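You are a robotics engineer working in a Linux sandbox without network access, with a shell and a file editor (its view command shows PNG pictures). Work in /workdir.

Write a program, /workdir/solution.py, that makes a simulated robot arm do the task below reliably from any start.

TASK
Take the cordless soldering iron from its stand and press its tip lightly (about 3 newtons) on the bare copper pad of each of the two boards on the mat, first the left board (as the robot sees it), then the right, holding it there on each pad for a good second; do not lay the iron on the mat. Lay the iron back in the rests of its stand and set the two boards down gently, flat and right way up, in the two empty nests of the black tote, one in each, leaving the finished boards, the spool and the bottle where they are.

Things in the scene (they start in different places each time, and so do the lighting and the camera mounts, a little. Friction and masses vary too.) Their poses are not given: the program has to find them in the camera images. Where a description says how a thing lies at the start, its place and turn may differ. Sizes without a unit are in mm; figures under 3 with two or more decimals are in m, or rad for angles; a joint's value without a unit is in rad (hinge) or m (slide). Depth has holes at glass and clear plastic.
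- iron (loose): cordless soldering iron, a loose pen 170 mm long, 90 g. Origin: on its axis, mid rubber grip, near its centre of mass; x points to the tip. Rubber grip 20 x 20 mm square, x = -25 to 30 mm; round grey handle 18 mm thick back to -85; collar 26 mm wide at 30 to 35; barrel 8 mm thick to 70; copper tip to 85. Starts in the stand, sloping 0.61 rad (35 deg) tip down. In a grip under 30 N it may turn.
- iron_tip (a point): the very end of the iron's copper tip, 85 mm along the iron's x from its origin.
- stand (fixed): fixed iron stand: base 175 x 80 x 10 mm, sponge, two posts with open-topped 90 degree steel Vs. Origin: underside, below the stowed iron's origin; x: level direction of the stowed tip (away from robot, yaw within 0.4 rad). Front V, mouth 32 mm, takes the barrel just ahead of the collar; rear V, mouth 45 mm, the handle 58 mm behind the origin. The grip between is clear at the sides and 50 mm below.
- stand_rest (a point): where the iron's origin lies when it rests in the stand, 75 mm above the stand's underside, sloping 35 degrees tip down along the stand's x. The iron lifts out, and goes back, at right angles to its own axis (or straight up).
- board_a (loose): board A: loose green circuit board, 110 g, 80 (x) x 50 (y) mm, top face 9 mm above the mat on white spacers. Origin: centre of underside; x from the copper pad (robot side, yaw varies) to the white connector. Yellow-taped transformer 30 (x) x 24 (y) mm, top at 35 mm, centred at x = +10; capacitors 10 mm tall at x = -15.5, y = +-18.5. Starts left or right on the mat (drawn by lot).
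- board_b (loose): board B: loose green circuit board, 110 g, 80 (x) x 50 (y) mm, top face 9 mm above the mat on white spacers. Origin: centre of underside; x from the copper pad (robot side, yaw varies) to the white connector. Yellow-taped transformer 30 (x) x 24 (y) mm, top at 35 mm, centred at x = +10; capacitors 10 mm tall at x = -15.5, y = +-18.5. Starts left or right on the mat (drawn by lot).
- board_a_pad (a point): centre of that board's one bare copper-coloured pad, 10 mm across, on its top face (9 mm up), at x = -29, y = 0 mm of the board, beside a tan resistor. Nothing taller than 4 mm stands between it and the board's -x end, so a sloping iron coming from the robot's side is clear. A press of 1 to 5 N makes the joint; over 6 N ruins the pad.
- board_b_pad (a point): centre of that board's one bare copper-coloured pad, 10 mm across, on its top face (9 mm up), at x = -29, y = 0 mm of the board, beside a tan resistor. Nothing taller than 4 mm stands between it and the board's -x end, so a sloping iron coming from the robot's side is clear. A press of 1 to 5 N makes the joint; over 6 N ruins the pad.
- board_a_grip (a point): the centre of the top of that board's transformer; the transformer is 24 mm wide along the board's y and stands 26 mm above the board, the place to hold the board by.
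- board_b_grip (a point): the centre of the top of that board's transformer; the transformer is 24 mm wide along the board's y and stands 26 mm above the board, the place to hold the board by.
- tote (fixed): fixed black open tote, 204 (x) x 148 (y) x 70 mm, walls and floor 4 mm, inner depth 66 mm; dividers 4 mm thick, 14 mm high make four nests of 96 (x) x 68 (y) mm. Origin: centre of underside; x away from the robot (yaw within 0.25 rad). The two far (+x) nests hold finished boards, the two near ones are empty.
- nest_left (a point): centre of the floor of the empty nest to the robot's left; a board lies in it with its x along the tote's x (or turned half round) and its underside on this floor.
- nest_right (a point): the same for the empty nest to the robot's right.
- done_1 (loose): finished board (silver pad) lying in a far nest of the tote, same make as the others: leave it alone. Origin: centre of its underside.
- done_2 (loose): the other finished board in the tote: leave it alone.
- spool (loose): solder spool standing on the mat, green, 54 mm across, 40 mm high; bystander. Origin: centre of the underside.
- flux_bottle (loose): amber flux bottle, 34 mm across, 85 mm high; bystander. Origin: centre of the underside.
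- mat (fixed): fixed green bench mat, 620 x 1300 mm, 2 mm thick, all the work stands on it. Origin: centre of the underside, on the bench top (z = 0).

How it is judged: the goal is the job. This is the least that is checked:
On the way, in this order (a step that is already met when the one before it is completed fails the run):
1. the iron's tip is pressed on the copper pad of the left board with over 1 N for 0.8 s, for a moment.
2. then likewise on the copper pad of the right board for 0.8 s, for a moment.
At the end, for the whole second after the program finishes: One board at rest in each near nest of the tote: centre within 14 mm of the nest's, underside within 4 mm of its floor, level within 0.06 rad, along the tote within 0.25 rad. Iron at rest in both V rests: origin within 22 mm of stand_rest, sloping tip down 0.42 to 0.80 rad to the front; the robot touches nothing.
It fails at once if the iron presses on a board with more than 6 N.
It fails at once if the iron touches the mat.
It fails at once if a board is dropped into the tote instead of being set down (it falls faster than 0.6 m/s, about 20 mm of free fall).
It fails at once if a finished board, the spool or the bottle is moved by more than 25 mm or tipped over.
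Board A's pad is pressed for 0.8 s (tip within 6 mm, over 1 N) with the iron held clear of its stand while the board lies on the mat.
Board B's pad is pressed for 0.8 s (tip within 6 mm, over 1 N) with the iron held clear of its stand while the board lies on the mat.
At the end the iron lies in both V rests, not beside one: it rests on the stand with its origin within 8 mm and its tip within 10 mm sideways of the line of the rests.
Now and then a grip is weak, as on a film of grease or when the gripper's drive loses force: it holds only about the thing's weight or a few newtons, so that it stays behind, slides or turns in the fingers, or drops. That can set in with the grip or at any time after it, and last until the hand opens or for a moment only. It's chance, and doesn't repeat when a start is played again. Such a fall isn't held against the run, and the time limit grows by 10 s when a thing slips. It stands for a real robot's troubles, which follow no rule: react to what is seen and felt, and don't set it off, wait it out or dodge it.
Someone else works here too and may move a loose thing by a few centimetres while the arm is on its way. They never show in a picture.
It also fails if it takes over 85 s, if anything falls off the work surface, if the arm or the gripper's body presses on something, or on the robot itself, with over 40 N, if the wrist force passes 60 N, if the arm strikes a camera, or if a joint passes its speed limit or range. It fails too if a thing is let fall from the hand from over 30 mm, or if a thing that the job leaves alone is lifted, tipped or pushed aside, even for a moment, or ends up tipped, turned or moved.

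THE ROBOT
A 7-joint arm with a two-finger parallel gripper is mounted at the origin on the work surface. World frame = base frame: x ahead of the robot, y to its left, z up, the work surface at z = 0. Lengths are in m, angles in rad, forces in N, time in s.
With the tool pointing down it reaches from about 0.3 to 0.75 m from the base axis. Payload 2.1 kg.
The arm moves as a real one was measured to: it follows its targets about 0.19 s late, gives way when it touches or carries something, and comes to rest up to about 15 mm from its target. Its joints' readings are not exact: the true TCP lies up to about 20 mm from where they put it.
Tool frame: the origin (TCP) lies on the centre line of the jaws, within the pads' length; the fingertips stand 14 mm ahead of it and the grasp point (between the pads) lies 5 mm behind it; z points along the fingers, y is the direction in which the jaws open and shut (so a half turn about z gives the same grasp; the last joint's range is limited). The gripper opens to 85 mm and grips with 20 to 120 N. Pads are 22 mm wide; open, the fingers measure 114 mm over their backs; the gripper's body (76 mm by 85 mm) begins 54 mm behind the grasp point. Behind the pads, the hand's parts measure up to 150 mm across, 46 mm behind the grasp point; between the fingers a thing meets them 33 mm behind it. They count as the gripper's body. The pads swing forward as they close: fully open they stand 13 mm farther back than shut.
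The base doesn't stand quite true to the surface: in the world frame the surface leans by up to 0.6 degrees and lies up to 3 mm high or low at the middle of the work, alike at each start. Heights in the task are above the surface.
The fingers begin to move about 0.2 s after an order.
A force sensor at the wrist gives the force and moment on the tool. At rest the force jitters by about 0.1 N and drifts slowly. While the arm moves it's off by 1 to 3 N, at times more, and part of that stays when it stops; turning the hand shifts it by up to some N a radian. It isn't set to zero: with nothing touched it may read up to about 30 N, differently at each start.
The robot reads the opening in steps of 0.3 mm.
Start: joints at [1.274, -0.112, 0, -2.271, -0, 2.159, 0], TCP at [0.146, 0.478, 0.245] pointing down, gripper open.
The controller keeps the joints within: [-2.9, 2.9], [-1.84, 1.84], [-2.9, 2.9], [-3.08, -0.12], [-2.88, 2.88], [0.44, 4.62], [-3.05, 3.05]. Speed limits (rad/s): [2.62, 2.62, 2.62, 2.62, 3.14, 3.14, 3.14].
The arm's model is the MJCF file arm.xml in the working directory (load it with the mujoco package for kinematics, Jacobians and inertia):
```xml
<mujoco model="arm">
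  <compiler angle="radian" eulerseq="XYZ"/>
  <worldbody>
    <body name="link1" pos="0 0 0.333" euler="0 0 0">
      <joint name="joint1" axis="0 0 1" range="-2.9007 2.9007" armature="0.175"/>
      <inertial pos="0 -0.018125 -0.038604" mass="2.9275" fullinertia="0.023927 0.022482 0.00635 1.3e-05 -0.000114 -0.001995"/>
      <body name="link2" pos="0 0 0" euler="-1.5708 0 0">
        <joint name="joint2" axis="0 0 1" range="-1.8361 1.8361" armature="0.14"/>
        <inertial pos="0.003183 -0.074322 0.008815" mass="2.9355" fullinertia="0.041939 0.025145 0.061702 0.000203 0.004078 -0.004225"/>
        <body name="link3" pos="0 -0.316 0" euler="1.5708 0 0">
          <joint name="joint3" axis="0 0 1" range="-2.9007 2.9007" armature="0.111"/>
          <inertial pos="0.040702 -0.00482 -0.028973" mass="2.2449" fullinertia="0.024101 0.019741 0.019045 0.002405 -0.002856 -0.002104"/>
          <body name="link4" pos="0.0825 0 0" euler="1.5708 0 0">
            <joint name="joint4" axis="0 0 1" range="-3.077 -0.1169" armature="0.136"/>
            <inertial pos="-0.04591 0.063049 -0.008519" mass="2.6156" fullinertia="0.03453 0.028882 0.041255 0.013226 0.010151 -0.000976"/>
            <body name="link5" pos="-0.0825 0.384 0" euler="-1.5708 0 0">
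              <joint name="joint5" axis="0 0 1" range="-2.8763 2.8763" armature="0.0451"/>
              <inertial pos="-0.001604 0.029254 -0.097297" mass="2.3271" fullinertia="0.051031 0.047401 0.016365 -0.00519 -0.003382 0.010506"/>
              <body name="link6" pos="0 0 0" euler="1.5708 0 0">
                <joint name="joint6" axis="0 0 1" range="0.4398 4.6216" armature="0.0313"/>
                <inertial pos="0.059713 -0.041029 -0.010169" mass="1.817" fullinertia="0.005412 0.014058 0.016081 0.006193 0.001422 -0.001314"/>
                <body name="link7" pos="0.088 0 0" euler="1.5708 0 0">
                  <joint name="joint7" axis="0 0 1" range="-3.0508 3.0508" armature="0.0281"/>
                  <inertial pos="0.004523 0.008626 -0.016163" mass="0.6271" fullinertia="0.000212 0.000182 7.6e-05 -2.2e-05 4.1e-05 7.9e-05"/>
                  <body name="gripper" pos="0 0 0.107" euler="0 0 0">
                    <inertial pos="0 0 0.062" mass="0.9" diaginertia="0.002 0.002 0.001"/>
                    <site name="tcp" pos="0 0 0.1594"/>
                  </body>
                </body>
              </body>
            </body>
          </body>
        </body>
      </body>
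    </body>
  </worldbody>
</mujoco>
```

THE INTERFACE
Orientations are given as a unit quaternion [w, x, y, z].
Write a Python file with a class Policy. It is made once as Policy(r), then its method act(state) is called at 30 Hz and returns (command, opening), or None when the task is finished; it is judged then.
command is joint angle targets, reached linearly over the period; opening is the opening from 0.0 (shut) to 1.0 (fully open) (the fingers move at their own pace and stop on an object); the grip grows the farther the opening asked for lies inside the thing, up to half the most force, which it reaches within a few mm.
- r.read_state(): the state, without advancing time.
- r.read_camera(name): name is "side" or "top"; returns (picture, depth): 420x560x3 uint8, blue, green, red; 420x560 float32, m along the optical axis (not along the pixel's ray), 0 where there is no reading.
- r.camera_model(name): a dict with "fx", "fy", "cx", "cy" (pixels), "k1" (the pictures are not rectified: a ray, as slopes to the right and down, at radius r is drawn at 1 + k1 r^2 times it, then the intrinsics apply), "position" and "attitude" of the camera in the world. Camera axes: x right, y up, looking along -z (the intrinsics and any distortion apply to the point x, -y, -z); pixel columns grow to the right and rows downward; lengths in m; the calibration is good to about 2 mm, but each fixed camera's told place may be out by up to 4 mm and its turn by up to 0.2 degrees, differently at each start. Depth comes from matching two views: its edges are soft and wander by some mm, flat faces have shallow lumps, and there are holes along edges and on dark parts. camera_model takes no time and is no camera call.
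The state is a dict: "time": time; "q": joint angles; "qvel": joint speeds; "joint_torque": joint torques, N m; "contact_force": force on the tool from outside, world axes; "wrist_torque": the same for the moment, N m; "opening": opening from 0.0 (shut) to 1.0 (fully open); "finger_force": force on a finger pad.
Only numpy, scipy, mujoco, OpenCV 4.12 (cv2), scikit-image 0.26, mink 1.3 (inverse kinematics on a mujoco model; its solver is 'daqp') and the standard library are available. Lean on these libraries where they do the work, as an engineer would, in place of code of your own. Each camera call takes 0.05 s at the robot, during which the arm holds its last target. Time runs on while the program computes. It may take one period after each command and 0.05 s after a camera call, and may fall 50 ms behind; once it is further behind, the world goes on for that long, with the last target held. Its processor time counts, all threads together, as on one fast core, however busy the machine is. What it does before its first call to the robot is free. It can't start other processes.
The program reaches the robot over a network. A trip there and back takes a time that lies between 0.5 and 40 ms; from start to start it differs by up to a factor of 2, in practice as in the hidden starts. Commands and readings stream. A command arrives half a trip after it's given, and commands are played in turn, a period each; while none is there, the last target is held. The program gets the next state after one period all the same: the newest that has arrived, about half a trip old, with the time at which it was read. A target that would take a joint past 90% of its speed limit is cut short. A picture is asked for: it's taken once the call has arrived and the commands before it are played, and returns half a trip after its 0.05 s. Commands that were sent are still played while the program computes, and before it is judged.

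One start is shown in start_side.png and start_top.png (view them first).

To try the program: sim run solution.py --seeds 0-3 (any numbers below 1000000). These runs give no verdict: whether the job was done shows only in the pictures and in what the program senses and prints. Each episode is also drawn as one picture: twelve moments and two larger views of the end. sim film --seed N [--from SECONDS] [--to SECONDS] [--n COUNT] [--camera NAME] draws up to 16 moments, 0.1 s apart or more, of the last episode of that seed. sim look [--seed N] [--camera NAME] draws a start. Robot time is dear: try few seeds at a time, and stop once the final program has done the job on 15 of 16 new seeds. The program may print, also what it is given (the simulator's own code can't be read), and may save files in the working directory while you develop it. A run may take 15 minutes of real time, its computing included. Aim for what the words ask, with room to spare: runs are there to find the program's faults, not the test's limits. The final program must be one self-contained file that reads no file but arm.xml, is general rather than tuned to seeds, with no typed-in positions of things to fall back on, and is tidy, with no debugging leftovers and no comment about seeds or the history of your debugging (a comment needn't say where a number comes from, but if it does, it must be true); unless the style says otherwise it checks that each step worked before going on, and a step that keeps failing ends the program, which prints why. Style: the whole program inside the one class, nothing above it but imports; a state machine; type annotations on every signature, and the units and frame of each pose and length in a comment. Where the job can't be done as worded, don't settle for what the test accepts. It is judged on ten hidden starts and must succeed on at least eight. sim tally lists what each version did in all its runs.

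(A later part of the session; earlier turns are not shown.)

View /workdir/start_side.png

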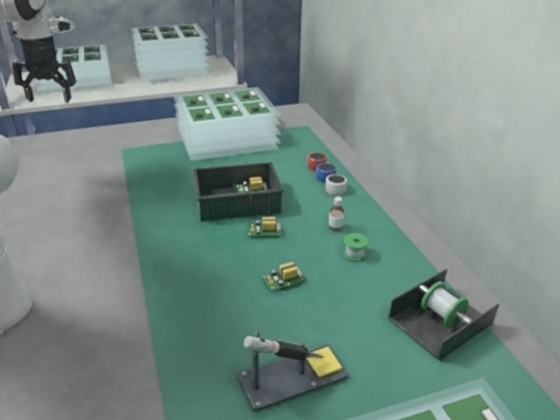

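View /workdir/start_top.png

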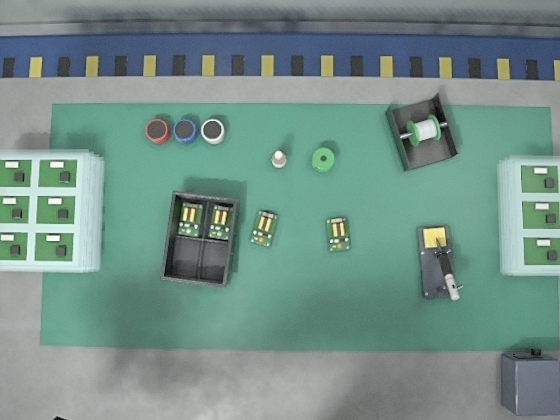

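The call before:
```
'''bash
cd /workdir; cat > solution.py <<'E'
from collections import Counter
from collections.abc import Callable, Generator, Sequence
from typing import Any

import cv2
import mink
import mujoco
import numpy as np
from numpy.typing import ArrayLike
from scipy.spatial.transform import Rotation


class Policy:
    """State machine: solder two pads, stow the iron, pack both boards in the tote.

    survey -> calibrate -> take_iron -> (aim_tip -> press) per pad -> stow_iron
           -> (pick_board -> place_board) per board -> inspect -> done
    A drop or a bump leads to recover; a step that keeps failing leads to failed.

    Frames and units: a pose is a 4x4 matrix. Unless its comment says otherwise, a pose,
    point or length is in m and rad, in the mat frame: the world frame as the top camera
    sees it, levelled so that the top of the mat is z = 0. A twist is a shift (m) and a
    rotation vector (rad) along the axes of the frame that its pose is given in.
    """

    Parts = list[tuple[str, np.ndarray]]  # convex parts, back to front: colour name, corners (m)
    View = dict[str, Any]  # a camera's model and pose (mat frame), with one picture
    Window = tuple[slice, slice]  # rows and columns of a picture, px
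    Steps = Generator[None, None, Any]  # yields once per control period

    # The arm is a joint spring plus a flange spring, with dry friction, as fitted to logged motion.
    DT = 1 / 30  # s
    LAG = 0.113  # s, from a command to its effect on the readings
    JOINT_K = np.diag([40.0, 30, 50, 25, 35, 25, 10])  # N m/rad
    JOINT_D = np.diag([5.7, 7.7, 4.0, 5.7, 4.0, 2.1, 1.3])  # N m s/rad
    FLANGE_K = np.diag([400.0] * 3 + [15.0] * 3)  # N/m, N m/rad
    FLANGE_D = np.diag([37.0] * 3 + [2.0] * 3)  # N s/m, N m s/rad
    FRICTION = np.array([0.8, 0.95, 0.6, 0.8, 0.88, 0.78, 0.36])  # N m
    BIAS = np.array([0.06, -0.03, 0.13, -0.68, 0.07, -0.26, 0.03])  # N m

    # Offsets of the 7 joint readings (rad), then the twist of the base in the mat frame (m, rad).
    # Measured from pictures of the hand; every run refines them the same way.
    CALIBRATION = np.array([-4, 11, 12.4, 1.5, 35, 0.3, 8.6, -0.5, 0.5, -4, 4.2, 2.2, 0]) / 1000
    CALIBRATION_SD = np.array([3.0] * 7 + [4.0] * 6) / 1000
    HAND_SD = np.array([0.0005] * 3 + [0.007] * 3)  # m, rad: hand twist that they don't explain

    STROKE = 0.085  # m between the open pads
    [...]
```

        body = self.model.body("gripper").id
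        mujoco.mj_jacBody(self.model, self.data, flange[:3], flange[3:], body)
        mujoco.mj_mulM(self.model, self.data, inertial, accel)
        stiffness = self.JOINT_K + flange.T @ self.FLANGE_K @ flange
        damping = self.JOINT_D + flange.T @ self.FLANGE_D @ flange
        if not self.push:
            calm = 1 / (1 + (np.abs(self.state["qvel"]).max() / 0.15) ** 2)
            creep = calm * self.DT * stiffness @ np.clip(error, -0.004, 0.004)
            self.trim = np.clip(self.trim + creep, -0.5, 0.5)
        friction = 0.9 * self.FRICTION * np.tanh(speed / 0.004 + error / 0.0015)
        torque = damping @ (speed + accel * self.DT / 2) + inertial + friction
        torque += self.BIAS + self.trim + tcp[2] * (self.lift - self.push)
        return self.ref + 0.3 * error + np.linalg.solve(stiffness, torque)

    def _move(self, *targets: np.ndarray) -> Steps:
        """Move the TCP through poses (mat frame) on minimum-jerk lines that overlap at corners."""
        start = self._kinematics(self.ref)[0]
        accel = 1.0 if self.held_width else 1.5  # m/s^2
        legs, end, last_span = [], 0.0, 0.0
        for before, after in zip([start, *targets], targets):
            gap = self._gap(before, after)
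            length, angle = np.linalg.norm(gap[:3]), np.linalg.norm(gap[3:])
            span = max(0.1, np.sqrt(5.8 * length / accel), np.cbrt(5 * length), 3 * length,
                       np.sqrt(1.4 * angle), 1.15 * angle)  # s
            begin = end - 0.4 * min(span, last_span)
            legs.append((gap, begin, span))
            end, last_span = begin + span, span
        for time in np.arange(self.DT, end + self.DT, self.DT):
            pose = start
            for gap, begin, span in legs:
                u = np.clip((time - begin) / span, 0, 1)
                pose = self._nudge(pose, gap * u**3 * (10 - 15 * u + 6 * u * u))
            self._aim(pose)
            yield

    def _travel(self, target: np.ndarray, height: float) -> Steps:
        """Go up, across at no less than a TCP height (m), and down to a pose (mat frame)."""
        start = self._kinematics(self.ref)[0]
        if np.linalg.norm(self._gap(start, target)[[0, 1, 5]] * (1, 1, 0.05)) < 0.008:
            yield from self._move(target)
            return
        height = max(height, start[2, 3])
        across = self._at_height(target, max(height, target[2, 3]))
        yield from self._move(self._at_height(start, height), across, target)

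    def _wait(self, seconds: float) -> Steps:
        for _ in range(round(seconds / self.DT)):
            yield

    def _tare(self) -> Steps:
        """Let the arm settle; return the upward force (N) read with nothing touched."""
        yield from self._wait(0.2)
        readings = []
        for _ in range(6):
            readings.append(self.state["contact_force"][2])
            yield
        return np.mean(readings)

    def _feel_down(self, zero: float, depth: float, speed: float, force: float) -> Steps:
        """Sink at speed (m/s) by up to depth (m); return whether force (N) over zero stopped it."""
        start = self._kinematics(self.ref)[0]
        felt = 0.0
        for sunk in np.arange(0, depth, speed * self.DT):
            felt += 0.6 * (self.state["contact_force"][2] - zero - felt)
            if felt > force:
                return True
            self._aim(self._raised(start, -sunk))
            yield
        return False

    def _hold_force(self, zero: float) -> Steps:
        """Regulate the force on the pad; return whether it stood for long enough."""
        height = self._hand()[2, 3]  # m, TCP at first touch
        felt, steady = 1.0, 0.0  # N, s
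        for _ in range(round(4.5 / self.DT)):
            felt += 0.5 * (self.state["contact_force"][2] - zero - felt)
            if felt > 4.8 or height - self._hand()[2, 3] > 0.004:
                return False
            self.push += 2.0 * (self.PRESS_FORCE - felt) * self.DT
            steady = steady + self.DT if felt > 2.0 else 0.0
            if steady >= self.PRESS_TIME:
                return True
            yield
        return False

    def _close(self, width: float, weight: float) -> Steps:
        """Grip a thing of a width (m) and weight (N); return whether the fingers stopped on it."""
        self.jaws = 0.0
        yield from self._wait(0.7)
        if abs(self._opening() - width) > 0.004:
            return False
        self.held_width, self.lift = width, weight
        return True

    def _release(self, opening: float) -> Steps:
        """Stop pushing and open the fingers to an opening (m)."""
        self.held_width = self.lift = 0.0
        self.jaws = opening
        yield from self._move(self._hand())
        yield from self._wait(0.35)

    # ------------------------------------------------------------------ finding things

    def _look(self) -> Steps:
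        """Let the arm come to rest; return the top and side views."""
        yield from self._wait(0.2)
        return self._snap()

    def _snap(self) -> list[View]:
        views = []
        for name, camera in self.cameras.items():
            picture, depth = self.robot.read_camera(name)
            image = cv2.GaussianBlur(picture.astype(np.float32), (3, 3), 0.6)
            views.append(dict(camera, image=image, depth=depth))
        self.state = self.robot.read_state()
        screen = self._placed(self._wrist_shape(), self._hand())  # parts in front of the subject
        return [dict(view, q=self.state["q"], gap=self._opening(), screen=screen) for view in views]

    def _past_hand(self, views: list[View], iron: bool = False) -> list[View]:
        """The views with the hand, and if asked the iron, masked out."""
        hand = self._kinematics(views[0]["q"])[0]
        screen = self._placed(self._hand_shape(views[0]["gap"], []), hand)
        if iron:
            screen += self._placed(self.iron_parts, self.iron)
        return [dict(view, screen=view["screen"] + screen) for view in views]

    def _level(self, view: View) -> None:
        """Correct a camera's pose so that it sees the mat at z = 0."""
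        points = self._cloud(view)[::2, ::2].reshape(-1, 3).astype(float)
        x, y, z = points.T
        points = points[(abs(z) < 0.025) & (x > 0.28) & (np.hypot(x, y) < self.REACH)]
        for _ in range(4):
            basis = np.c_[points[:, :2], np.ones(len(points))]
            plane = np.linalg.lstsq(basis, points[:, 2], rcond=None)[0]
            error = basis @ plane - points[:, 2]
            points = points[abs(error) < 2.2 * error.std()]
        fix = self._nudge(np.eye(4), (0, 0, -plane[2], -plane[1], plane[0], 0))
        view["pose"][:] = fix @ view["pose"]

    def _register(self, view: View, shapes: list[Parts], poses: list[np.ndarray]) -> None:
        """Correct a levelled camera's pose so that it sees things at their known poses."""
        seen = []  # m, as x + iy
        for shape, pose in zip(shapes, poses):
            rough = self._match(view, shape, np.zeros(3), pose[:3, 3], [self._yaw(pose)], 10)[1]
            seen.append(complex(*self._fit_flat([view], shape, rough)[:2, 3]))
        factor, shift = np.polyfit(seen, [complex(*pose[:2, 3]) for pose in poses], 1)
        eye = view["pose"][:3, 3]
        foot = factor * complex(*eye[:2]) + shift
        move = (foot.real, foot.imag, eye[2] * abs(factor)) - eye
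        view["pose"][:] = self._nudge(view["pose"], [*move, 0, 0, np.angle(factor)])

    def _find_tote(self, view: View) -> tuple[float, np.ndarray]:
        """Share of the tote's rim that is seen, and the tote's rough pose (mat frame)."""
        cell, half = 0.005, 30  # m, cells
        cloud = self._cloud(view)
        rim = cloud[(abs(cloud[..., 2] - 0.062) < 0.023) & (view["image"].max(2) < 150)]
        edges = np.arange(-self.REACH, self.REACH, cell)
        grid = (np.histogram2d(rim[:, 0], rim[:, 1], edges)[0] > 0).astype(np.float32)
        cells = np.dstack(np.mgrid[-half:half + 1, -half:half + 1]) * cell
        best = (0.0, np.eye(4))
        for yaw in np.arange(-0.35, 0.36, 0.05):
            outside = (abs(cells @ self._pose((0, 0, 0), yaw)[:2, :2]) - self.TOTE_HALF).max(2)
            ring = (abs(outside + 0.002) < 0.006).astype(np.float32)
            scores = cv2.matchTemplate(grid, ring / ring.sum(), cv2.TM_CCORR)
            _, score, _, (column, row) = cv2.minMaxLoc(scores)
            if score > best[0]:
                best = (score, self._pose([*edges[[row + half, column + half]] + cell / 2, 0], yaw))
        return best

    def _yellow_spots(self, view: View) -> list[np.ndarray]:
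        """Centres (px) of patches that may be a transformer or the sponge."""
        blue, green, red = cv2.split(view["image"])
        mask = ((red - blue > 25) & (green - blue > 25) & (red > 0.85 * green)).astype(np.uint8)
        mask = cv2.morphologyEx(mask, cv2.MORPH_CLOSE, np.ones((5, 5)))
        _, _, stats, centres = cv2.connectedComponentsWithStats(mask)
        return [c for c, area in zip(centres, stats[:, cv2.CC_STAT_AREA]) if 25 < area < 1500]

    def _track_board(self, views: list[View], index: int) -> float | None:
        """Update the pose of a board on the mat; return how far it moved (m), None if unseen."""
        views = self._past_hand(views, iron=True)
        before = self.boards[index]
        known, other = (self._apply(self.boards[i], self.TRANSFORMER) for i in (index, 1 - index))
        if self._in_tote(known):
            return None
        found = []
        for view in views:
            yaws = self._yaw(before) + np.arange(-0.45, 0.46, 0.15)
            found.append(self._match(view, self.board_parts, self.TRANSFORMER, known, yaws[3:4]))
            for pixel in self._yellow_spots(view):
                point = self._cast(view, pixel, 0.026) + (0, 0, 0.009)
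                apart = np.linalg.norm(point - other) > 0.04 and not self._in_tote(point)
                if apart and np.linalg.norm(point - known) < 0.08:
                    found.append(self._match(view, self.board_parts, self.TRANSFORMER, point, yaws))
        score, pose = found[np.argmax([score for score, _ in found])]
        if score < 0.45:
            return None
        self.boards[index] = self._fit_flat(views, self.board_parts, pose)
        return float(np.linalg.norm(self._gap(before, self.boards[index])[:3]))

    def _locate_boards(self, views: list[View]) -> bool:
        """Find both boards anywhere but in the far nests; return whether they lie right way up."""
        top = self._past_hand(views)[0]
        heights = cv2.medianBlur(self._cloud(top)[..., 2].copy(), 5)
        found = []
        for pixel in self._yellow_spots(top):
            point = self._cast(top, pixel, self.TRANSFORMER[2])
            floor = self.NESTS[0, 2] if self._in_tote(point) else 0.0  # m
            rise = heights[round(pixel[1]), round(pixel[0])] - self.TRANSFORMER[2] - floor  # m
            rise = rise if 0.007 < rise < 0.08 else 0.0
            finished = floor and not rise and self._apply(np.linalg.inv(self.tote), point)[0] > 0.02
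            if finished or np.hypot(*point[:2]) > self.REACH:
                continue
            point = self._cast(top, pixel, self.TRANSFORMER[2] + floor + rise)
            yaws = np.arange(-np.pi, np.pi, 0.15)
            found.append(self._match(top, self.board_parts, self.TRANSFORMER, point, yaws))
        order = np.argsort([-score for score, _ in found])[:2]
        if len(order) < 2 or found[order[1]][0] < 0.5:
            return False
        one, two = (self._fit_flat([top], self.board_parts, found[i][1]) for i in order)
        if one[1, 3] < two[1, 3]:
            one, two = two, one
        swap = self._packed(one, 1) or self._packed(two, 0)
        self.boards = [two, one] if swap else [one, two]
        return True

    def _iron_scores(self, views: list[View], poses: np.ndarray) -> np.ndarray:
        """How well colour and depth bear out the iron at each pose (mat frame), from -1 to 1."""
        along = np.array([-92, -80, -70, -62, -46, -40, -29, -20, -10, 0, 10, 20, 30]) / 1000  # m
        kinds = np.digitize(along, (-0.085, -0.025))  # past the end, handle, grip
        points = poses[:, None, :3, 3] + along[:, None] * poses[:, None, :3, 0]
        votes, count = 0.0, 0.0
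        for view in self._past_hand(views):
            pixels = np.round(self._project(view, points)).astype(int)
            at = pixels[..., 1].clip(0, 419), pixels[..., 0].clip(0, 559)
            pale, dark = self._pale(view), view["image"][..., 1] < 85
            looks = cv2.GaussianBlur(np.dstack([pale, pale, dark]).astype(np.float32), (0, 0), 1.5)
            depth = view["depth"][at]
            surface = (points - view["pose"][:3, 3]) @ view["pose"][:3, 2] - 0.008
            behind = np.where(depth > 0, depth - surface, 0)
            there = 2 * looks[(*at, kinds)] * (behind < 0.018) - 1
            seen = (behind > -0.025) & ~self._screened(view, (slice(0, 420), slice(0, 560)), 1)[at]
            votes = votes + (np.where(kinds == 0, -there, there) * seen).sum(1)
            count = count + seen.sum(1)
        return votes / np.maximum(count, 9)

    @staticmethod
    def _pale(view: View) -> np.ndarray:
        """Mask of the pixels that have the light grey of the iron's handle."""
        blue, green, red = cv2.split(view["image"])
        return (green > 90) & (red > 0.85 * green) & (blue > 0.75 * green)

    def _locate_iron(self, views: list[View]) -> bool:
        """Find the iron in its stand or wherever else it lies; return whether it was found."""
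        rough = self.rest
        if self._iron_scores(views, rough[None])[0] < 0.4:
            pale = self._pale(views[0]).astype(np.uint8)
            pale = cv2.morphologyEx(pale, cv2.MORPH_TOPHAT, np.ones((25, 25)))
            pale = cv2.erode(pale, np.ones((3, 3)))
            spots = self._cloud(views[0])[::2, ::2][pale[::2, ::2] > 0] - (0, 0, 0.007)
            x, y, z = spots.T
            spots = spots[(z > 0.002) & (z < 0.14) & (np.hypot(x, y) < self.REACH)]
            if not len(spots):
                return False
            turns = [self._pose((0, 0, 0), yaw, pitch) @ self._pose((0.055, 0, 0))
                     for yaw in np.arange(-np.pi, np.pi, 0.12) for pitch in np.arange(-0.6, 1, 0.2)]
            spots = spots[::len(spots) // 200 + 1]
            poses = np.tile(turns, (len(spots), 1, 1))
            poses[:, :3, 3] += np.repeat(spots, len(turns), axis=0)
            scores = self._iron_scores(views, poses)
            if scores.max() < 0.4:
                return False
            rough = poses[scores.argmax()]

        def pose_at(x: np.ndarray) -> np.ndarray:
            return rough @ self._pose(x[:3], x[3], x[4])

        def parts_at(x: np.ndarray) -> Policy.Parts:
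            return self._placed(self.iron_parts, pose_at(x))

        spread = np.diag([0.004] * 3 + [0.06] * 2) ** 2
        x, _ = self._fit(self._past_hand(views), parts_at, [0.003] * 3 + [0.04] * 2, spread)
        self.iron = pose_at(x)
        return True

    def _measure_hand(self, views: list[View]) -> bool:
        """Refine the calibration from views of the empty hand; return whether it was seen."""
        hand, sensitivity, spread = self._hand_prior(views[0]["q"])
        shape = self._hand_shape(views[0]["gap"], [])

        def parts_at(twist: np.ndarray) -> Policy.Parts:
            return self._placed(shape, self._nudge(hand, twist))

        twist, doubt = self._fit(views, parts_at, [0.003] * 3 + [0.03] * 3, spread)
        return self._learn(sensitivity, spread, twist, doubt)

    def _measure_held_iron(self, views: list[View]) -> bool:
        """Measure the hand and how the iron sits in it; return whether both were seen."""
        hand, sensitivity, spread = self._hand_prior(views[0]["q"])
        slides = [self._pose((x, 0, z)) for x in np.linspace(-0.032, 0.032, 17)
                  for z in np.linspace(-0.016, 0.016, 9)]  # iron frame
        turns = [self._pose((0, 0, 0), pitch=pitch) for pitch in np.linspace(-1.5, 1.5, 51)]
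        grips = (self.grip @ np.array(turns)[:, None] @ np.array(slides)).reshape(-1, 4, 4)
        scores = self._iron_scores(views, hand @ grips)
        scores[len(scores) // 2] += 0.25  # favours the grip as it was
        if scores.max() < 0.35:
            return False
        rough = grips[scores.argmax()]

        def grip_at(x: np.ndarray) -> np.ndarray:
            return rough @ self._pose((x[6], 0, x[7]), pitch=x[8])

        def parts_at(x: np.ndarray) -> Policy.Parts:
            shape = self._hand_shape(views[0]["gap"], self._placed(self.iron_parts, grip_at(x)))
            return self._placed(shape, self._nudge(hand, x[:6]))

        both = np.diag([0.0] * 6 + [0.003, 0.003, 0.05]) ** 2
        both[:6, :6] = spread
        steps = [0.003] * 3 + [0.03] * 3 + [0.003, 0.003, 0.04]
        x, doubt = self._fit(views, parts_at, steps, both)
        self.grip = grip_at(x)
        self.iron = self._nudge(hand, x[:6]) @ self.grip
        return self._learn(sensitivity, spread, x[:6], doubt[:6, :6])

    def _hand_prior(self, q: np.ndarray) -> tuple[np.ndarray, np.ndarray, np.ndarray]:
        """TCP pose (mat frame) at q (rad), its twist per unit of calibration, its covariance."""
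        hand, jacobian = self._kinematics(q)
        base = np.eye(6)
        base[:3, 3:] = np.cross(np.eye(3), hand[:3, 3]).T
        sensitivity = np.c_[jacobian, base]
        spread = sensitivity @ self.doubt @ sensitivity.T + np.diag(self.HAND_SD**2)
        return hand, sensitivity, spread

    def _learn(self, sensitivity: np.ndarray, spread: np.ndarray, twist: np.ndarray,
               doubt: np.ndarray) -> bool:
        """Kalman update of the calibration from a fitted hand twist, unless that is implausible."""
        if twist @ np.linalg.solve(spread, twist) > 60 or np.trace(doubt[:3, :3]) > 0.004**2:
            return False
        gain = self.doubt @ sensitivity.T @ np.linalg.inv(spread)
        self.calibration += gain @ twist
        self.doubt -= gain @ (spread - doubt) @ gain.T
        return True

    # ------------------------------------------------------------------ matching shapes to pictures

    def _match(self, view: View, shape: Parts, anchor: np.ndarray, point: np.ndarray,
               yaws: ArrayLike, reach: int = 5) -> tuple[float, np.ndarray]:
        """Best correlation and pose (mat frame) of a level shape whose anchor (m, own frame)
        lies within reach (px) of a point (m, mat frame)."""
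        inks = {name: (*colour, 255) for name, colour in self.COLOURS.items()}
        best = (-1.0, np.eye(4))
        for yaw in yaws:
            pose = self._pose(point, yaw) @ self._pose(-anchor)
            parts = self._placed(shape, pose)
            window, field = self._window(view, parts, 3), self._window(view, parts, 3 + reach)
            drawing = self._paint(view, window, parts, inks)
            cover = drawing[..., 3:] / 255
            template = drawing[..., :3] + (1 - cover) * np.float32(self.COLOURS["mat"])
            outline = cv2.dilate((cover > 0.3).astype(np.uint8), np.ones((3, 3)))
            mask = outline * ~self._hidden(view, window, parts)
            if mask.sum() <= 0.4 * outline.sum():
                continue
            area = view["image"][field]
            scores = cv2.matchTemplate(area, template, cv2.TM_CCOEFF_NORMED, mask=mask)
            _, score, _, at = cv2.minMaxLoc(np.nan_to_num(scores, posinf=0, neginf=0))
            if score > best[0]:
                shift = np.add(at, [field[i].start - window[i].start for i in (1, 0)])
                spot = self._cast(view, self._project(view, point) + shift, point[2])
                best = (score, self._nudge(pose, spot - point))
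        return best

    def _fit_flat(self, views: list[View], shape: Parts, rough: np.ndarray) -> np.ndarray:
        """Refine x, y and yaw of a level shape's pose (mat frame)."""

        def pose_at(x: np.ndarray) -> np.ndarray:
            return rough @ self._pose((x[0], x[1], 0), x[2])

        def parts_at(x: np.ndarray) -> Policy.Parts:
            return self._placed(shape, pose_at(x))

        size = np.abs(self._corners(shape)).max()  # m
        spread = np.diag([0.01, 0.01, 0.2]) ** 2
        return pose_at(self._fit(views, parts_at, (0.003, 0.003, 0.003 / size), spread)[0])

    def _fit(self, views: list[View], parts_at: Callable[[np.ndarray], Parts],
             steps: Sequence[float], spread: np.ndarray) -> tuple[np.ndarray, np.ndarray]:
        """Parameters (m, rad) at which drawings best match the views, and their covariance.
        Gauss-Newton from a prior at zero with covariance spread; a step moves about a pixel."""
        steps = np.array(steps)
        prior = np.linalg.inv(spread)
        x = np.zeros(len(steps))
        for _ in range(10):
            parts = parts_at(x)
            variants = [(parts_at(x + step / 2), parts_at(x - step / 2)) for step in np.diag(steps)]
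            hessian, gradient = prior.copy(), -prior @ x
            for view in views:
                change, residual = self._compare(view, parts, variants)
                jacobian = change / steps[:, None]
                hessian += jacobian @ jacobian.T
                gradient += jacobian @ residual
            update = np.linalg.solve(hessian, gradient)
            x += update
            if (abs(update) < 0.04 * steps).all():
                break
            x += 0.4 * update  # the robust weights make plain steps fall short
        return x, np.linalg.inv(hessian)

    def _compare(self, view: View, parts: Parts,
                 variants: list[tuple[Parts, Parts]]) -> tuple[np.ndarray, np.ndarray]:
        """Weighted pixel differences within each pair of variants, and of picture and drawing.
        The parts' colours and the background are taken from the picture itself."""
        window = self._window(view, parts, 6)
        image, seen = view["image"][window], ~self._hidden(view, window, parts)
        names = list(dict(parts))
        layers = [self._paint(view, window, parts, dict(zip(names[i:], (255 * np.eye(4)).tolist())))
                  for i in range(0, len(names), 4)]
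        cover = np.dstack(layers)[..., :len(names)] / 255
        alpha = cover.sum(2)
        used = seen & (alpha > 0.003)
        if used.sum() < 30:
            return np.zeros((len(variants), 0)), np.zeros(0)
        bare = ((alpha < 0.02) & seen).astype(np.float32)[..., None] + 1e-5
        smear = cv2.GaussianBlur(np.dstack([image * bare, bare]), (0, 0), 1.8)[used]
        background = smear[:, :3] / smear[:, 3:]
        cover, own = cover[used], image[used] - (1 - alpha[used, None]) * background
        colours = usual = np.float32([self.COLOURS[name] for name in names])
        for _ in range(3):
            trusted = cover.T / (1 + ((own - cover @ colours) ** 2).mean(1) / 30**2)
            normal = trusted @ cover + 0.3 * np.eye(len(names))
            colours = np.linalg.solve(normal, trusted @ own + 0.3 * usual).clip(0, 255)
        inks = {name: (*colour, 255) for name, colour in zip(names, colours.tolist())}
        residual = own - cover @ colours
        weight = 0.22 / np.sqrt(20**2 + (residual**2).mean(1, keepdims=True))
        changes = []
        for pair in variants:
            more, less = (self._paint(view, window, variant, inks) for variant in pair)
            change = (more - less)[used]
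            changes.append(((change[:, :3] - change[:, 3:] / 255 * background) * weight).ravel())
        return np.array(changes), (residual * weight).ravel()

    def _paint(self, view: View, window: Window, parts: Parts,
               inks: dict[str, Sequence[float]], fineness: int = 4) -> np.ndarray:
        """Draw parts (mat frame) in four-channel inks, as blurred as the camera shows them."""
        rows, columns = window
        size = np.array([columns.stop - columns.start, rows.stop - rows.start])
        canvas = np.zeros((*size[::-1] * fineness, 4), np.uint8)
        pixels = self._project(view, self._corners(parts)) - (columns.start, rows.start)
        pixels = np.round(((pixels + 0.5) * fineness - 0.5) * 16).astype(np.int32)
        for name, corners in parts:
            outline, pixels = cv2.convexHull(pixels[:len(corners)]), pixels[len(corners):]
            cv2.fillConvexPoly(canvas, outline, inks.get(name, (0, 0, 0, 0)), shift=4)
        while len(canvas) > size[1]:
            canvas = cv2.resize(canvas, None, fx=0.5, fy=0.5, interpolation=cv2.INTER_AREA)
        return cv2.GaussianBlur(canvas.astype(np.float32), (5, 5), 0.85)

    def _screened(self, view: View, window: Window, fineness: int = 2) -> np.ndarray:
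        """Mask of the pixels that the view's screen covers."""
        inks = {name: (255,) * 4 for name, _ in view["screen"]}
        return self._paint(view, window, view["screen"], inks, fineness)[..., 0] > 10

    def _hidden(self, view: View, window: Window, parts: Parts) -> np.ndarray:
        """Mask of the pixels in which something stands in front of the parts (mat frame)."""
        nearest = ((self._corners(parts) - view["pose"][:3, 3]) @ view["pose"][:3, 2]).min()
        depth = view["depth"][window]
        front = ((depth > 0) & (depth < nearest - 0.03)).astype(np.uint8)
        front |= cv2.dilate(front, np.ones((9, 9))) & (depth == 0)
        return (cv2.dilate(front, np.ones((5, 5))) > 0) | self._screened(view, window)

    def _window(self, view: View, parts: Parts, margin: int) -> Window:
        """The piece of the picture that holds the parts (mat frame), with a margin (px)."""
        pixels = self._project(view, self._corners(parts))
        size = np.array(view["depth"].shape[::-1])
        low = np.clip(np.floor(pixels.min(0)) - margin, 0, size - 8).astype(int)
        high = np.clip(np.ceil(pixels.max(0)) + margin + 1, low + 8, size).astype(int)
        return slice(low[1], high[1]), slice(low[0], high[0])

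    # ------------------------------------------------------------------ cameras

    @staticmethod
    def _mount(model: dict[str, Any]) -> View:
        """Add a camera's pose (x right, y down, z ahead) and each pixel's ray in that frame."""
        column, row = np.meshgrid(np.arange(560) - model["cx"], np.arange(420) - model["cy"])
        slope = drawn = np.dstack([column / model["fx"], row / model["fy"]])
        for _ in range(4):
            slope = drawn / (1 + model["k1"] * (slope**2).sum(2, keepdims=True))
        turn = Rotation.from_quat(np.roll(model["attitude"], -1)).as_matrix() * (1, -1, -1)
        pose = np.r_[np.c_[turn, model["position"]], [[0, 0, 0, 1]]]
        return dict(model, pose=pose, rays=np.dstack([slope, np.ones_like(row)]).astype(np.float32))

    @staticmethod
    def _project(view: View, points: np.ndarray) -> np.ndarray:
        """Column and row (px) of points (m, mat frame)."""
        local = (points - view["pose"][:3, 3]) @ view["pose"][:3, :3]
        slope = local[..., :2] / local[..., 2:]
        drawn = slope * (1 + view["k1"] * (slope**2).sum(-1, keepdims=True))
        return drawn * (view["fx"], view["fy"]) + (view["cx"], view["cy"])

    @staticmethod
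    def _cast(view: View, pixel: np.ndarray, height: float) -> np.ndarray:
        """The point (m, mat frame) at a height (m) on a pixel's ray."""
        ray = view["pose"][:3, :3] @ cv2.getRectSubPix(view["rays"], (1, 1), pixel.tolist())[0, 0]
        eye = view["pose"][:3, 3]
        return eye + ray * (height - eye[2]) / ray[2]

    @staticmethod
    def _cloud(view: View) -> np.ndarray:
        """Each pixel's point (m, mat frame); the camera's own place where depth is missing."""
        return cv2.transform(view["rays"] * view["depth"][..., None], view["pose"][:3])

    # ------------------------------------------------------------------ shapes
    # Sizes are written in mm in each thing's own frame; the corners come out in m.

    @staticmethod
    def _box(xs: Sequence[float], ys: Sequence[float], zs: Sequence[float]) -> np.ndarray:
        return np.array([(x, y, z) for x in xs for y in ys for z in zs]) / 1000

    @staticmethod
    def _rod(axis: int, ends: Sequence[float], radius: ArrayLike,
             centres: ArrayLike = (0, 0)) -> np.ndarray:
        """Rings at the ends along an axis, around each centre on the other two axes."""
        angle = np.arange(16) * np.pi / 8
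        rings = np.reshape(radius, (-1, 1, 1, 1)) * np.c_[np.cos(angle), np.sin(angle)]
        rings = rings + np.reshape(centres, (-1, 1, 2))
        corners = np.zeros((len(ends), *rings.shape[1:3], 3))
        corners[..., np.arange(3) != axis] = rings
        corners[..., axis] = np.reshape(ends, (-1, 1, 1))
        return corners.reshape(-1, 3) / 1000

    def _board_shape(self) -> Parts:
        box, rod = self._box, self._rod
        parts = [("pcb", box((-40, 40), (-25, 25), (7.5, 9)))]
        parts += [("screw", rod(2, [9.5], 2.5, (x, y))) for x in (-35, 35) for y in (-20, 20)]
        parts += [
            ("pad", rod(2, [9], 5, (-29, 0))),
            ("resistor", box((-30.5, -27.5), (9.5, 16.5), (9, 11))),
            ("chip", box((-19, -12), (-11, -1), (9, 11))),
            ("can", box((-18.7, -13.7), (0, 9), [12])),
        ]
        for y in (18.5, -18.5):
            parts += [("chip", rod(2, (9, 19), 4, (-15.5, y))), ("can", rod(2, [19], 4, (-15.5, y)))]
        return parts + [
            ("plug", box((30, 37.3), (-13, 13), [17.3])),
            ("tape end", box((-5, 25), (-12, 12), (9, 35))),
            ("tape side", box((-5, 25), [-12], (9, 35))),
            ("tape", box((-5, 25), (-12, 12), [35])),
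            ("core", box((-5, 25), (-3.9, 3.9), [35])),
        ]

    def _iron_shape(self) -> Parts:
        return [
            ("copper", self._rod(0, (70, 85), (3, 1))),
            ("barrel", self._rod(0, (35, 70), 4)),
            ("grip", self._rod(0, (30, 35), 13)),
            ("grip", self._box((-25, 30), (-10, 10), (-10, 10))),
            ("handle", self._rod(0, (-85, -25), 9)),
        ]

    def _stand_shape(self) -> Parts:
        """The stand with the iron in it."""
        box, rod = self._box, self._rod
        return [
            ("base side", box((-75, 100), (-40, 40), (0, 10))),
            ("base", box((-75, 100), (-40, 40), [10])),
            ("sponge side", box((47, 93), (-26.6, 26.6), (10, 16.5))),
            ("sponge", box((47, 93), (-26.6, 26.6), [16.5])),
            *[("screw", rod(2, [11], 3.5, (x, y))) for x in (-65, 35) for y in (-33, 33)],
            ("post", box((-59, -53), (-6.5, 6.5), (10, 95))),
            ("post", box((24, 30), (-6.5, 6.5), (10, 47))),
            *self._placed(self.iron_parts, self._pose(self.IRON_REST, pitch=self.IRON_SLOPE)),
        ]

    def _tote_shape(self) -> Parts:
        return [
            ("wall", self._box((-102, 102), (-74, 74), (0, 70))),
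            ("rim", self._box((-104, 104), (-78, 78), [70])),
            ("hollow", self._box((-98, 98), (-68.5, 68.5), [70])),
        ]

    def _hand_shape(self, gap: float, load: Parts) -> Parts:
        """The gripper with a gap (m) between its pads, around a load (tool frame)."""
        box, rod = self._box, self._rod
        y = 7.7 + 500 * gap  # the pivot behind a pad, at (y, z)
        swing = np.arcsin((y - 13.2) / 57.5)
        z = -85.4 + 57.5 * np.cos(swing)
        knuckle = (30.2 + 31.8 * np.cos(0.57 - swing), -91.4 + 31.8 * np.sin(0.57 - swing))
        heel = (y + 17.8, z - 6.5)
        finger = [
            ("finger pad", box((-9.5, 9.5), (y - 7.7, y), (z + 4.7, z + 41.2))),
            ("hand", box((-6.8, 6.8), (y - 2, y + 5), (z, z + 33))),
            ("hand", rod(0, (-5, 5), 2, [(30.6, -91.4), knuckle])[::2]),
            ("hand", rod(0, (-11.6, 11.6), 5.1, [knuckle, heel])[::2]),
            ("hand", rod(0, (-12, 12), 6.1, [(13.2, -85.4), (y, z)])[::2]),
            ("hand", rod(0, (-7, 7), 4, [heel, (y, z)])[::2]),
        ]
        palm = [box((-12, 12), (-w, w), [h]) for w, h in ((31, -114), (39, -90), (16, -61))]
        body = [("hand", rod(2, (-157, -114), 36)), ("hand", np.vstack(palm))]
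        return [(name, corners * (1, -1, 1)) for name, corners in finger] + load + body + finger

    def _wrist_shape(self) -> Parts:
        """The arm's last link with its lug, tool frame."""
        lug = self._apply(self._pose((0, 0, 0), np.pi / 4), self._box((0, 92), (-30, 30), (-215, -165)))
        return [("wrist", self._rod(2, (-270, -157), 48)), ("wrist", lug)]

    # ------------------------------------------------------------------ geometry (m, rad)

    @staticmethod
    def _pose(position: ArrayLike, yaw: float = 0.0, pitch: float = 0.0,
              roll: float = 0.0) -> np.ndarray:
        pose = np.eye(4)
        pose[:3, :3] = Rotation.from_euler("ZYX", [yaw, pitch, roll]).as_matrix()
        pose[:3, 3] = position
        return pose

    def _downward(self, position: ArrayLike, yaw: float, lean: float = 0.0) -> np.ndarray:
        """TCP pose (mat frame) with the fingers pointing down, or ahead of that by lean."""
        return self._pose(position, yaw, -lean, np.pi)

    @staticmethod
    def _nudge(pose: np.ndarray, twist: ArrayLike) -> np.ndarray:
        """A pose moved by a shift, or by a twist about its own origin."""
        twist, moved = np.asarray(twist, float), pose.copy()
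        moved[:3, 3] += twist[:3]
        if len(twist) > 3:
            moved[:3, :3] = cv2.Rodrigues(twist[3:])[0] @ pose[:3, :3]
        return moved

    def _raised(self, pose: np.ndarray, rise: float) -> np.ndarray:
        return self._nudge(pose, (0, 0, rise))

    def _at_height(self, pose: np.ndarray, height: float) -> np.ndarray:
        return self._raised(pose, height - pose[2, 3])

    @staticmethod
    def _gap(start: np.ndarray, end: np.ndarray) -> np.ndarray:
        """The twist that takes one pose to another."""
        turn = Rotation.from_matrix(end[:3, :3] @ start[:3, :3].T).as_rotvec()
        return np.r_[end[:3, 3] - start[:3, 3], turn]

    @staticmethod
    def _yaw(pose: np.ndarray) -> float:
        return float(np.arctan2(pose[1, 0], pose[0, 0]))

    @staticmethod
    def _bearing(pose: np.ndarray) -> float:
        """Direction from the robot's base to a pose (mat frame)."""
        return float(np.arctan2(pose[1, 3], pose[0, 3]))

    @staticmethod
    def _apply(pose: np.ndarray, points: ArrayLike) -> np.ndarray:
        return np.asarray(points) @ pose[:3, :3].T + pose[:3, 3]

    def _placed(self, parts: Parts, pose: np.ndarray) -> Parts:
        return [(name, self._apply(pose, corners)) for name, corners in parts]

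    @staticmethod
    def _corners(parts: Parts) -> np.ndarray:
        return np.concatenate([corners for _, corners in parts])
E
python - <<'E'
s=open('/workdir/solution.py').read()
s=s.replace("        self.grip = np.linalg.inv(self._hand()) @ self.iron\n","        self.grip = np.linalg.inv(grasp) @ self.iron\n")
open('/workdir/solution.py','w').write(s)
E
cat > dev/dbg.py <<'E'
import sys,pickle,time,os; sys.path.insert(0,'.')
import numpy as np, solution
np.set_printoptions(precision=1,suppress=True,linewidth=200)
class Rec:
    def __init__(s,r): s.r=r; s.shots=[]; s.camera_model=r.camera_model; s.read_state=r.read_state
    def read_camera(s,n):
        o=s.r.read_camera(n); s.last[n]=(o[0],o[1].astype(np.float16)); return o
KEYS='calibration doubt tote rest iron grip boards soldered unpacked held_width phase'.split()
class Policy(solution.Policy):
    V=True
    def __init__(s,r):
        s.log=[];s.shots=[];s.ph=[]; super().__init__(Rec(r))
    def say(s,*a):
        if s.V: print(f"  {s.state['time']:.1f}",*a)
    def _enter(s,p): s.ph.append(f"{p}@{s.state['time']:.1f}"); super()._enter(p)
    def _snap(s):
        s.robot.last={}; v=super()._snap()
        s.shots.append(dict(s.robot.last,state=s.state,mem=pickle.dumps({k:getattr(s,k) for k in KEYS}),poses={n:c['pose'].copy() for n,c in s.cameras.items()})); return v
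    def _learn(s,G,S,x,d):
        ok=super()._learn(G,S,x,d); s.say(s.phase,'hand',x*1e3,'chi',round(x@np.linalg.solve(S,x),1),ok); return ok
    def _iron_scores(s,v,p):
        o=super()._iron_scores(v,p); s.isc=(round(float(o.max()),2),round(float(o[len(o)//2]),2))
        if len(o)==1: s.say(s.phase,'ironscore',s.isc[0])
        return o
    def _measure_held_iron(s,v):
        g=s.grip; ok=super()._measure_held_iron(v); s.say('   held',ok,s.isc,'dgrip',s._gap(g,s.grip)[[0,2,4]]*1e3,'dtip',(s._apply(s.grip,s.IRON_TIP)-s._apply(g,s.IRON_TIP))*1e3); return ok
    def _match(s,*a):
        o=super()._match(*a); s.ms=getattr(s,'ms',[])+[round(o[0],2)]; return o
    def _track_board(s,v,i):
        s.ms=[]; b=s.boards[i]; o=super()._track_board(v,i); s.say('   board',i,s.ms,s._gap(b,s.boards[i])[[0,1,5]]*1e3)
        if s.phase=='press': print('  MISS',(s._apply(s.iron,s.IRON_TIP)-s._apply(s.boards[i],s.PAD))*1e3,s.fs)
        return o
    def _locate_iron(s,v):
        o=super()._locate_iron(v); print('  iron vs rest',o,s._gap(np.eye(4),np.linalg.inv(s.rest)@s.iron)*1e3); return o
    def _locate_boards(s,v):
        s.ms=[]; o=super()._locate_boards(v); print('  boards',o,s.ms,*[s._gap(s._nest(i),s.boards[i])[[0,1,2,5]]*1e3 for i in(0,1)]); return o
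    def _feel_down(s,zero,**k):
        z=s._hand()[2,3]; o=yield from super()._feel_down(zero,**k); s.say(s.phase,'felt',o,round((z-s._hand()[2,3])*1e3,1)); return o
    def _hold_force(s,zero):
        n=len(s.log); o=yield from super()._hold_force(zero); f=np.array([l['contact_force'][2] for l in s.log[n-3:]])-zero
        s.fs=f'ok={o} max {f.max():.1f} last-s mean {f[-30:].mean():.1f} t>1N {(f>1).sum()/30:.1f}'; return o
    def _close(s,w,m):
        o=yield from super()._close(w,m); s.say('close',round(s._opening()*1e3,1),round(s.state['finger_force'],1),s.state['contact_force']-s.idle_force); return o
    def act(s,st):
        try: o=super().act(st)
        except Exception: s.dump(); raise
        if o: s.log.append(dict(st,ref=s.ref,p=s._hand()[:3,3],pr=s._kinematics(s.ref)[0][:3,3],push=s.push,phase=s.phase))
        else: s.dump()
        return o
    def dump(s):
        m={c+'_m':s.robot.camera_model(c) for c in('top','side')}; tag=f"{int(m['top_m']['position'][0]*1e7)%10000:04d}"
        print(' '.join(s.ph)); print('tag',tag); pickle.dump(dict(m,log=s.log,shots=s.shots),open(f'data/r_{tag}.pkl','wb'))
E
time sim run dev/dbg.py --seeds 0-1
```

```text
seed 0: ran (69.25 s, 3.68 s of it while the program computed)
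  peaks (forces smoothed over 0.04 s; joint_speed as a share of its limit): {'wrist_N': 16.39, 'joint_speed': 0.77}
  printed:
      3.9 calibrate hand [ 0.5  2.7 -0.2  1.9  7.3  5.1] chi 1.1 True
      5.5 take_iron hand [ 2.5  0.2  0.7 -1.3  3.1 -0.6] chi 10.9 True
      5.5 take_iron ironscore 0.92
      6.9 close 19.1 58.6 [ 0.  -0.6  1. ]
      10.2 aim_tip hand [ 0.8 -0.9 -0.  -3.7  4.5 -2.4] chi 1.7 True
      10.2    held True (0.83, 0.63) dgrip [ -2.    1.  -14.9] dtip [-2.9 -0.   1.9]
      10.2    board 0 [0.79, 0.78, 0.31, 0.63, 0.63] [-0.1  0.1  0.9]
      12.8 press felt True 5.6
      15.5 press hand [ 0.4 -0.4  0.1  1.3  4.1  2.7] chi 1.1 True
      15.5    held True (0.82, 0.58) dgrip [ -1.2  -1.  -23.2] dtip [-2.5 -0.   0.4]
      15.5    board 0 [0.8, 0.8, 0.39, 0.66, 0.64] [-0.   0.  -1.7]
      MISS [-2.5 -1.  -0.9] ok=True max 2.8 last-s mean 2.6 t>1N 1.7
      17.7 aim_tip hand [-0.1 -0.5  0.5  2.9  1.8 -2.7] chi 1.2 True
      17.7    held True (0.93, 0.67) dgrip [  12.7   -3.1 -638.9] dtip [-34.5  -0.   21.7]
    17.7 s, aim_tip (1 soldered, 0 packed): the iron has shifted in the fingers; retrying
      20.1 stow_iron hand [-0.3 -1.3  0.5  2.9  3.8 -5.9] chi 4.4 True
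      20.1    held True (0.93, 0.65) dgrip [ -3.1   4.  129.3] dtip [ 7.6 -0.   1.6]
    21.0 s, stow_iron (1 soldered, 0 packed): the hand ran into something; retrying
      boards True [0.8, 0.74, 0.35, 0.48] [   7.9 -186.    -4.   168.2] [  68.1 -289.9   -4.   -66.5]
      26.1 stow_iron hand [ 0.1 -0.2  0.3  4.1  3.4 -2.5] chi 0.9 True
      26.1    held True (0.83, 0.33) dgrip [   1.4   -3.6 -170.8] dtip [-12.8   0.   -0.7]
      27.6 stow_iron felt True 0.3
      29.5 stow_iron ironscore 0.93
      iron vs rest True [-0.3 -1.   0.4 -0.   3.   1.7]
      30.9 take_iron hand [ 0.5  0.   0.2 -1.1  2.   2.7] chi 1.1 True
      30.9 take_iron ironscore 0.92
      32.2 close 21.8 58.1 [-1.8 -0.3  6.1]
      35.1 aim_tip hand [ 0.1  0.3  0.1  1.1  0.6 -3.5] chi 0.5 True
      35.1    held True (0.78, 0.71) dgrip [-1.6  0.6  2.3] dtip [-1.5 -0.   0.5]
      35.1    board 1 [0.81, 0.77, 0.74, 0.71, 0.28] [-0.  -0.  -0.9]
      37.8 press felt True 5.6
      41.0 press hand [ 0.1 -0.3  0.   2.8  1.6 -7.1] chi 1.4 True
      41.0    held True (0.82, 0.51) dgrip [  0.1  -2.4 -36.2] dtip [-2.  -0.  -0.1]
      41.0    board 1 [0.82, 0.79, 0.77, 0.73] [-0.  -0.  -0.8]
      MISS [-3.1 -0.4 -1.5] ok=True max 2.7 last-s mean 2.4 t>1N 2.1
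      43.4 stow_iron hand [ 0.1 -0.   0.4  2.5  4.8  8.5] chi 2.4 True
      43.4    held True (0.89, 0.59) dgrip [  15.7   -3.6 -608.7] dtip [-29.   -0.   20.8]
      45.1 stow_iron felt True 0.3
      47.0 stow_iron ironscore 0.89
      iron vs rest True [ 0.1 -0.2 -0.1 -0.  -4.4 -6.7]
      49.9    board 0 [-1.0, 0.62, 0.63] [-0.4  0.7 19.2]
      51.5 close 28.3 62.5 [-0.4 -1.3  0.9]
      55.2 place_board felt True 12.6
      58.5    board 1 [-1.0, 0.76, 0.73] [-0.1 -0.1 -1.7]
      60.0 close 28.3 62.8 [-0.1 -1.3  1.2]
      64.0 place_board felt True 13.2
      67.4 inspect ironscore 0.77
      iron vs rest True [ 0.1 -0.7  0.3 -0.   4.4  1.6]
      boards True [0.59, 0.68, 0.52] [-0.4 -1.  -0.  -8.8] [ 0.1 -1.3 -0.   3.2]
    both pads pressed, the iron stowed, both boards packed
    survey@0.0 calibrate@0.3 take_iron@3.9 aim_tip@8.0 press@10.2 aim_tip@15.5 stow_iron@17.7 recover@21.0 stow_iron@23.4 take_iron@29.5 aim_tip@33.3 press@35.1 stow_iron@41.0 pick_board@47.0 place_board@51.5 pick_board@56.5 place_board@60.0 inspect@65.4 done@67.4
    tag 8593
seed 1: ran (49.17 s, 2.34 s of it while the program computed)
  peaks (forces smoothed over 0.04 s; joint_speed as a share of its limit): {'wrist_N': 15.38, 'joint_speed': 0.64}
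  printed:
      3.9 calibrate hand [-4.6  6.7  0.1 -3.  -2.3  9.5] chi 4.1 True
      5.8 take_iron hand [ 2.3 -0.   0.4  0.3 -3.7 -7.4] chi 9.5 True
      5.8 take_iron ironscore 0.74
      7.2 close 19.1 58.6 [-0.2 -0.5  0.6]
      10.5 aim_tip hand [-1.3  0.4  0.9  3.   3.3  0.5] chi 1.9 True
      10.5    held True (0.61, 0.33) dgrip [  10.7   -6.2 -498.9] dtip [-24.1  -0.   17.2]
    10.5 s, aim_tip (0 soldered, 0 packed): the iron has shifted in the fingers; retrying
      13.3 stow_iron hand [-0.3 -0.2  0.3  2.6  2.2 -1.2] chi 0.6 True
      13.3    held True (0.59, 0.33) dgrip [   1.4   21.1 -402.5] dtip [-32.3  -0.   25.8]
      14.9 stow_iron felt True 0.2
      16.7 stow_iron ironscore 0.7
      iron vs rest True [-1.  -0.1  1.6  0.1 23.1 -9.5]
      18.1 take_iron hand [ 1.   0.   0.1  0.4 -3.2 -4.7] chi 3.4 True
      18.1 take_iron ironscore 0.83
      19.4 close 19.1 58.4 [-1.4  0.2  1.4]
      22.7 aim_tip hand [ 0.2  0.4  0.   3.1 -0.2 -4.1] chi 0.7 True
      22.7    held True (0.67, -0.16) dgrip [  13.3    2.3 -612.6] dtip [-31.4   0.3  27.4]
    22.7 s, aim_tip (0 soldered, 0 packed): the iron has shifted in the fingers; retrying
      25.5 stow_iron hand [-0.6 -0.1  0.2  3.3  4.6 -0.8] chi 1.7 True
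      25.5    held True (0.63, 0.39) dgrip [-2.8 -4.7 -9.4] dtip [-3.6 -0.  -4.6]
      27.4 stow_iron felt True 0.0
      29.4 stow_iron ironscore 0.71
      iron vs rest True [-0.6  0.1  1.4  0.1 22.9 -9.5]
      30.7 take_iron hand [ 0.8 -0.   0.   0.3 -2.9 -2.9] chi 2.1 True
      30.7 take_iron ironscore 0.71
      32.1 close 19.1 58.4 [-1.2 -0.   0.4]
      35.4 aim_tip hand [-0.2  0.2 -0.1  2.9  0.7 -5.7] chi 0.9 True
      35.4    held True (0.74, 0.2) dgrip [  10.6   -0.2 -477. ] dtip [-23.    0.2  21.8]
    35.4 s, aim_tip (0 soldered, 0 packed): the iron has shifted in the fingers; retrying
      38.2 stow_iron hand [-0.3 -0.3  0.   1.2  4.  -2.6] chi 0.9 True
      38.2    held True (0.63, 0.31) dgrip [  -2.6   15.5 -340.8] dtip [-31.    0.2  20.4]
      39.8 stow_iron felt True 0.5
      41.5 stow_iron ironscore 0.68
      iron vs rest True [ -0.5   0.1   1.4   0.1  23.5 -10.4]
      42.9 take_iron hand [ 0.7  0.   0.  -0.3 -2.5 -3.3] chi 2.0 True
      42.9 take_iron ironscore 0.7
      44.3 close 19.1 58.5 [-1.  -0.4  0.7]
      47.6 aim_tip hand [-0.1  0.  -0.   2.1  1.  -1.9] chi 0.2 True
      47.6    held True (0.65, -0.19) dgrip [  15.1    7.1 -583. ] dtip [-27.1   0.3  31.6]
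    47.6 s, aim_tip (0 soldered, 0 packed): the iron has shifted in the fingers; giving up
    survey@0.1 calibrate@0.4 take_iron@3.9 aim_tip@8.3 stow_iron@10.5 take_iron@16.7 aim_tip@20.5 stow_iron@22.7 take_iron@29.4 aim_tip@33.1 stow_iron@35.4 take_iron@41.5 aim_tip@45.3 failed@47.6
    tag 8877
seed 0 drawn, picture: /workdir/pics/film_18_0.png
seed 1 drawn, picture: /workdir/pics/film_18_1.png
2 run

real	1m16.914s
user	0m0.019s
sys	0m0.012s
```

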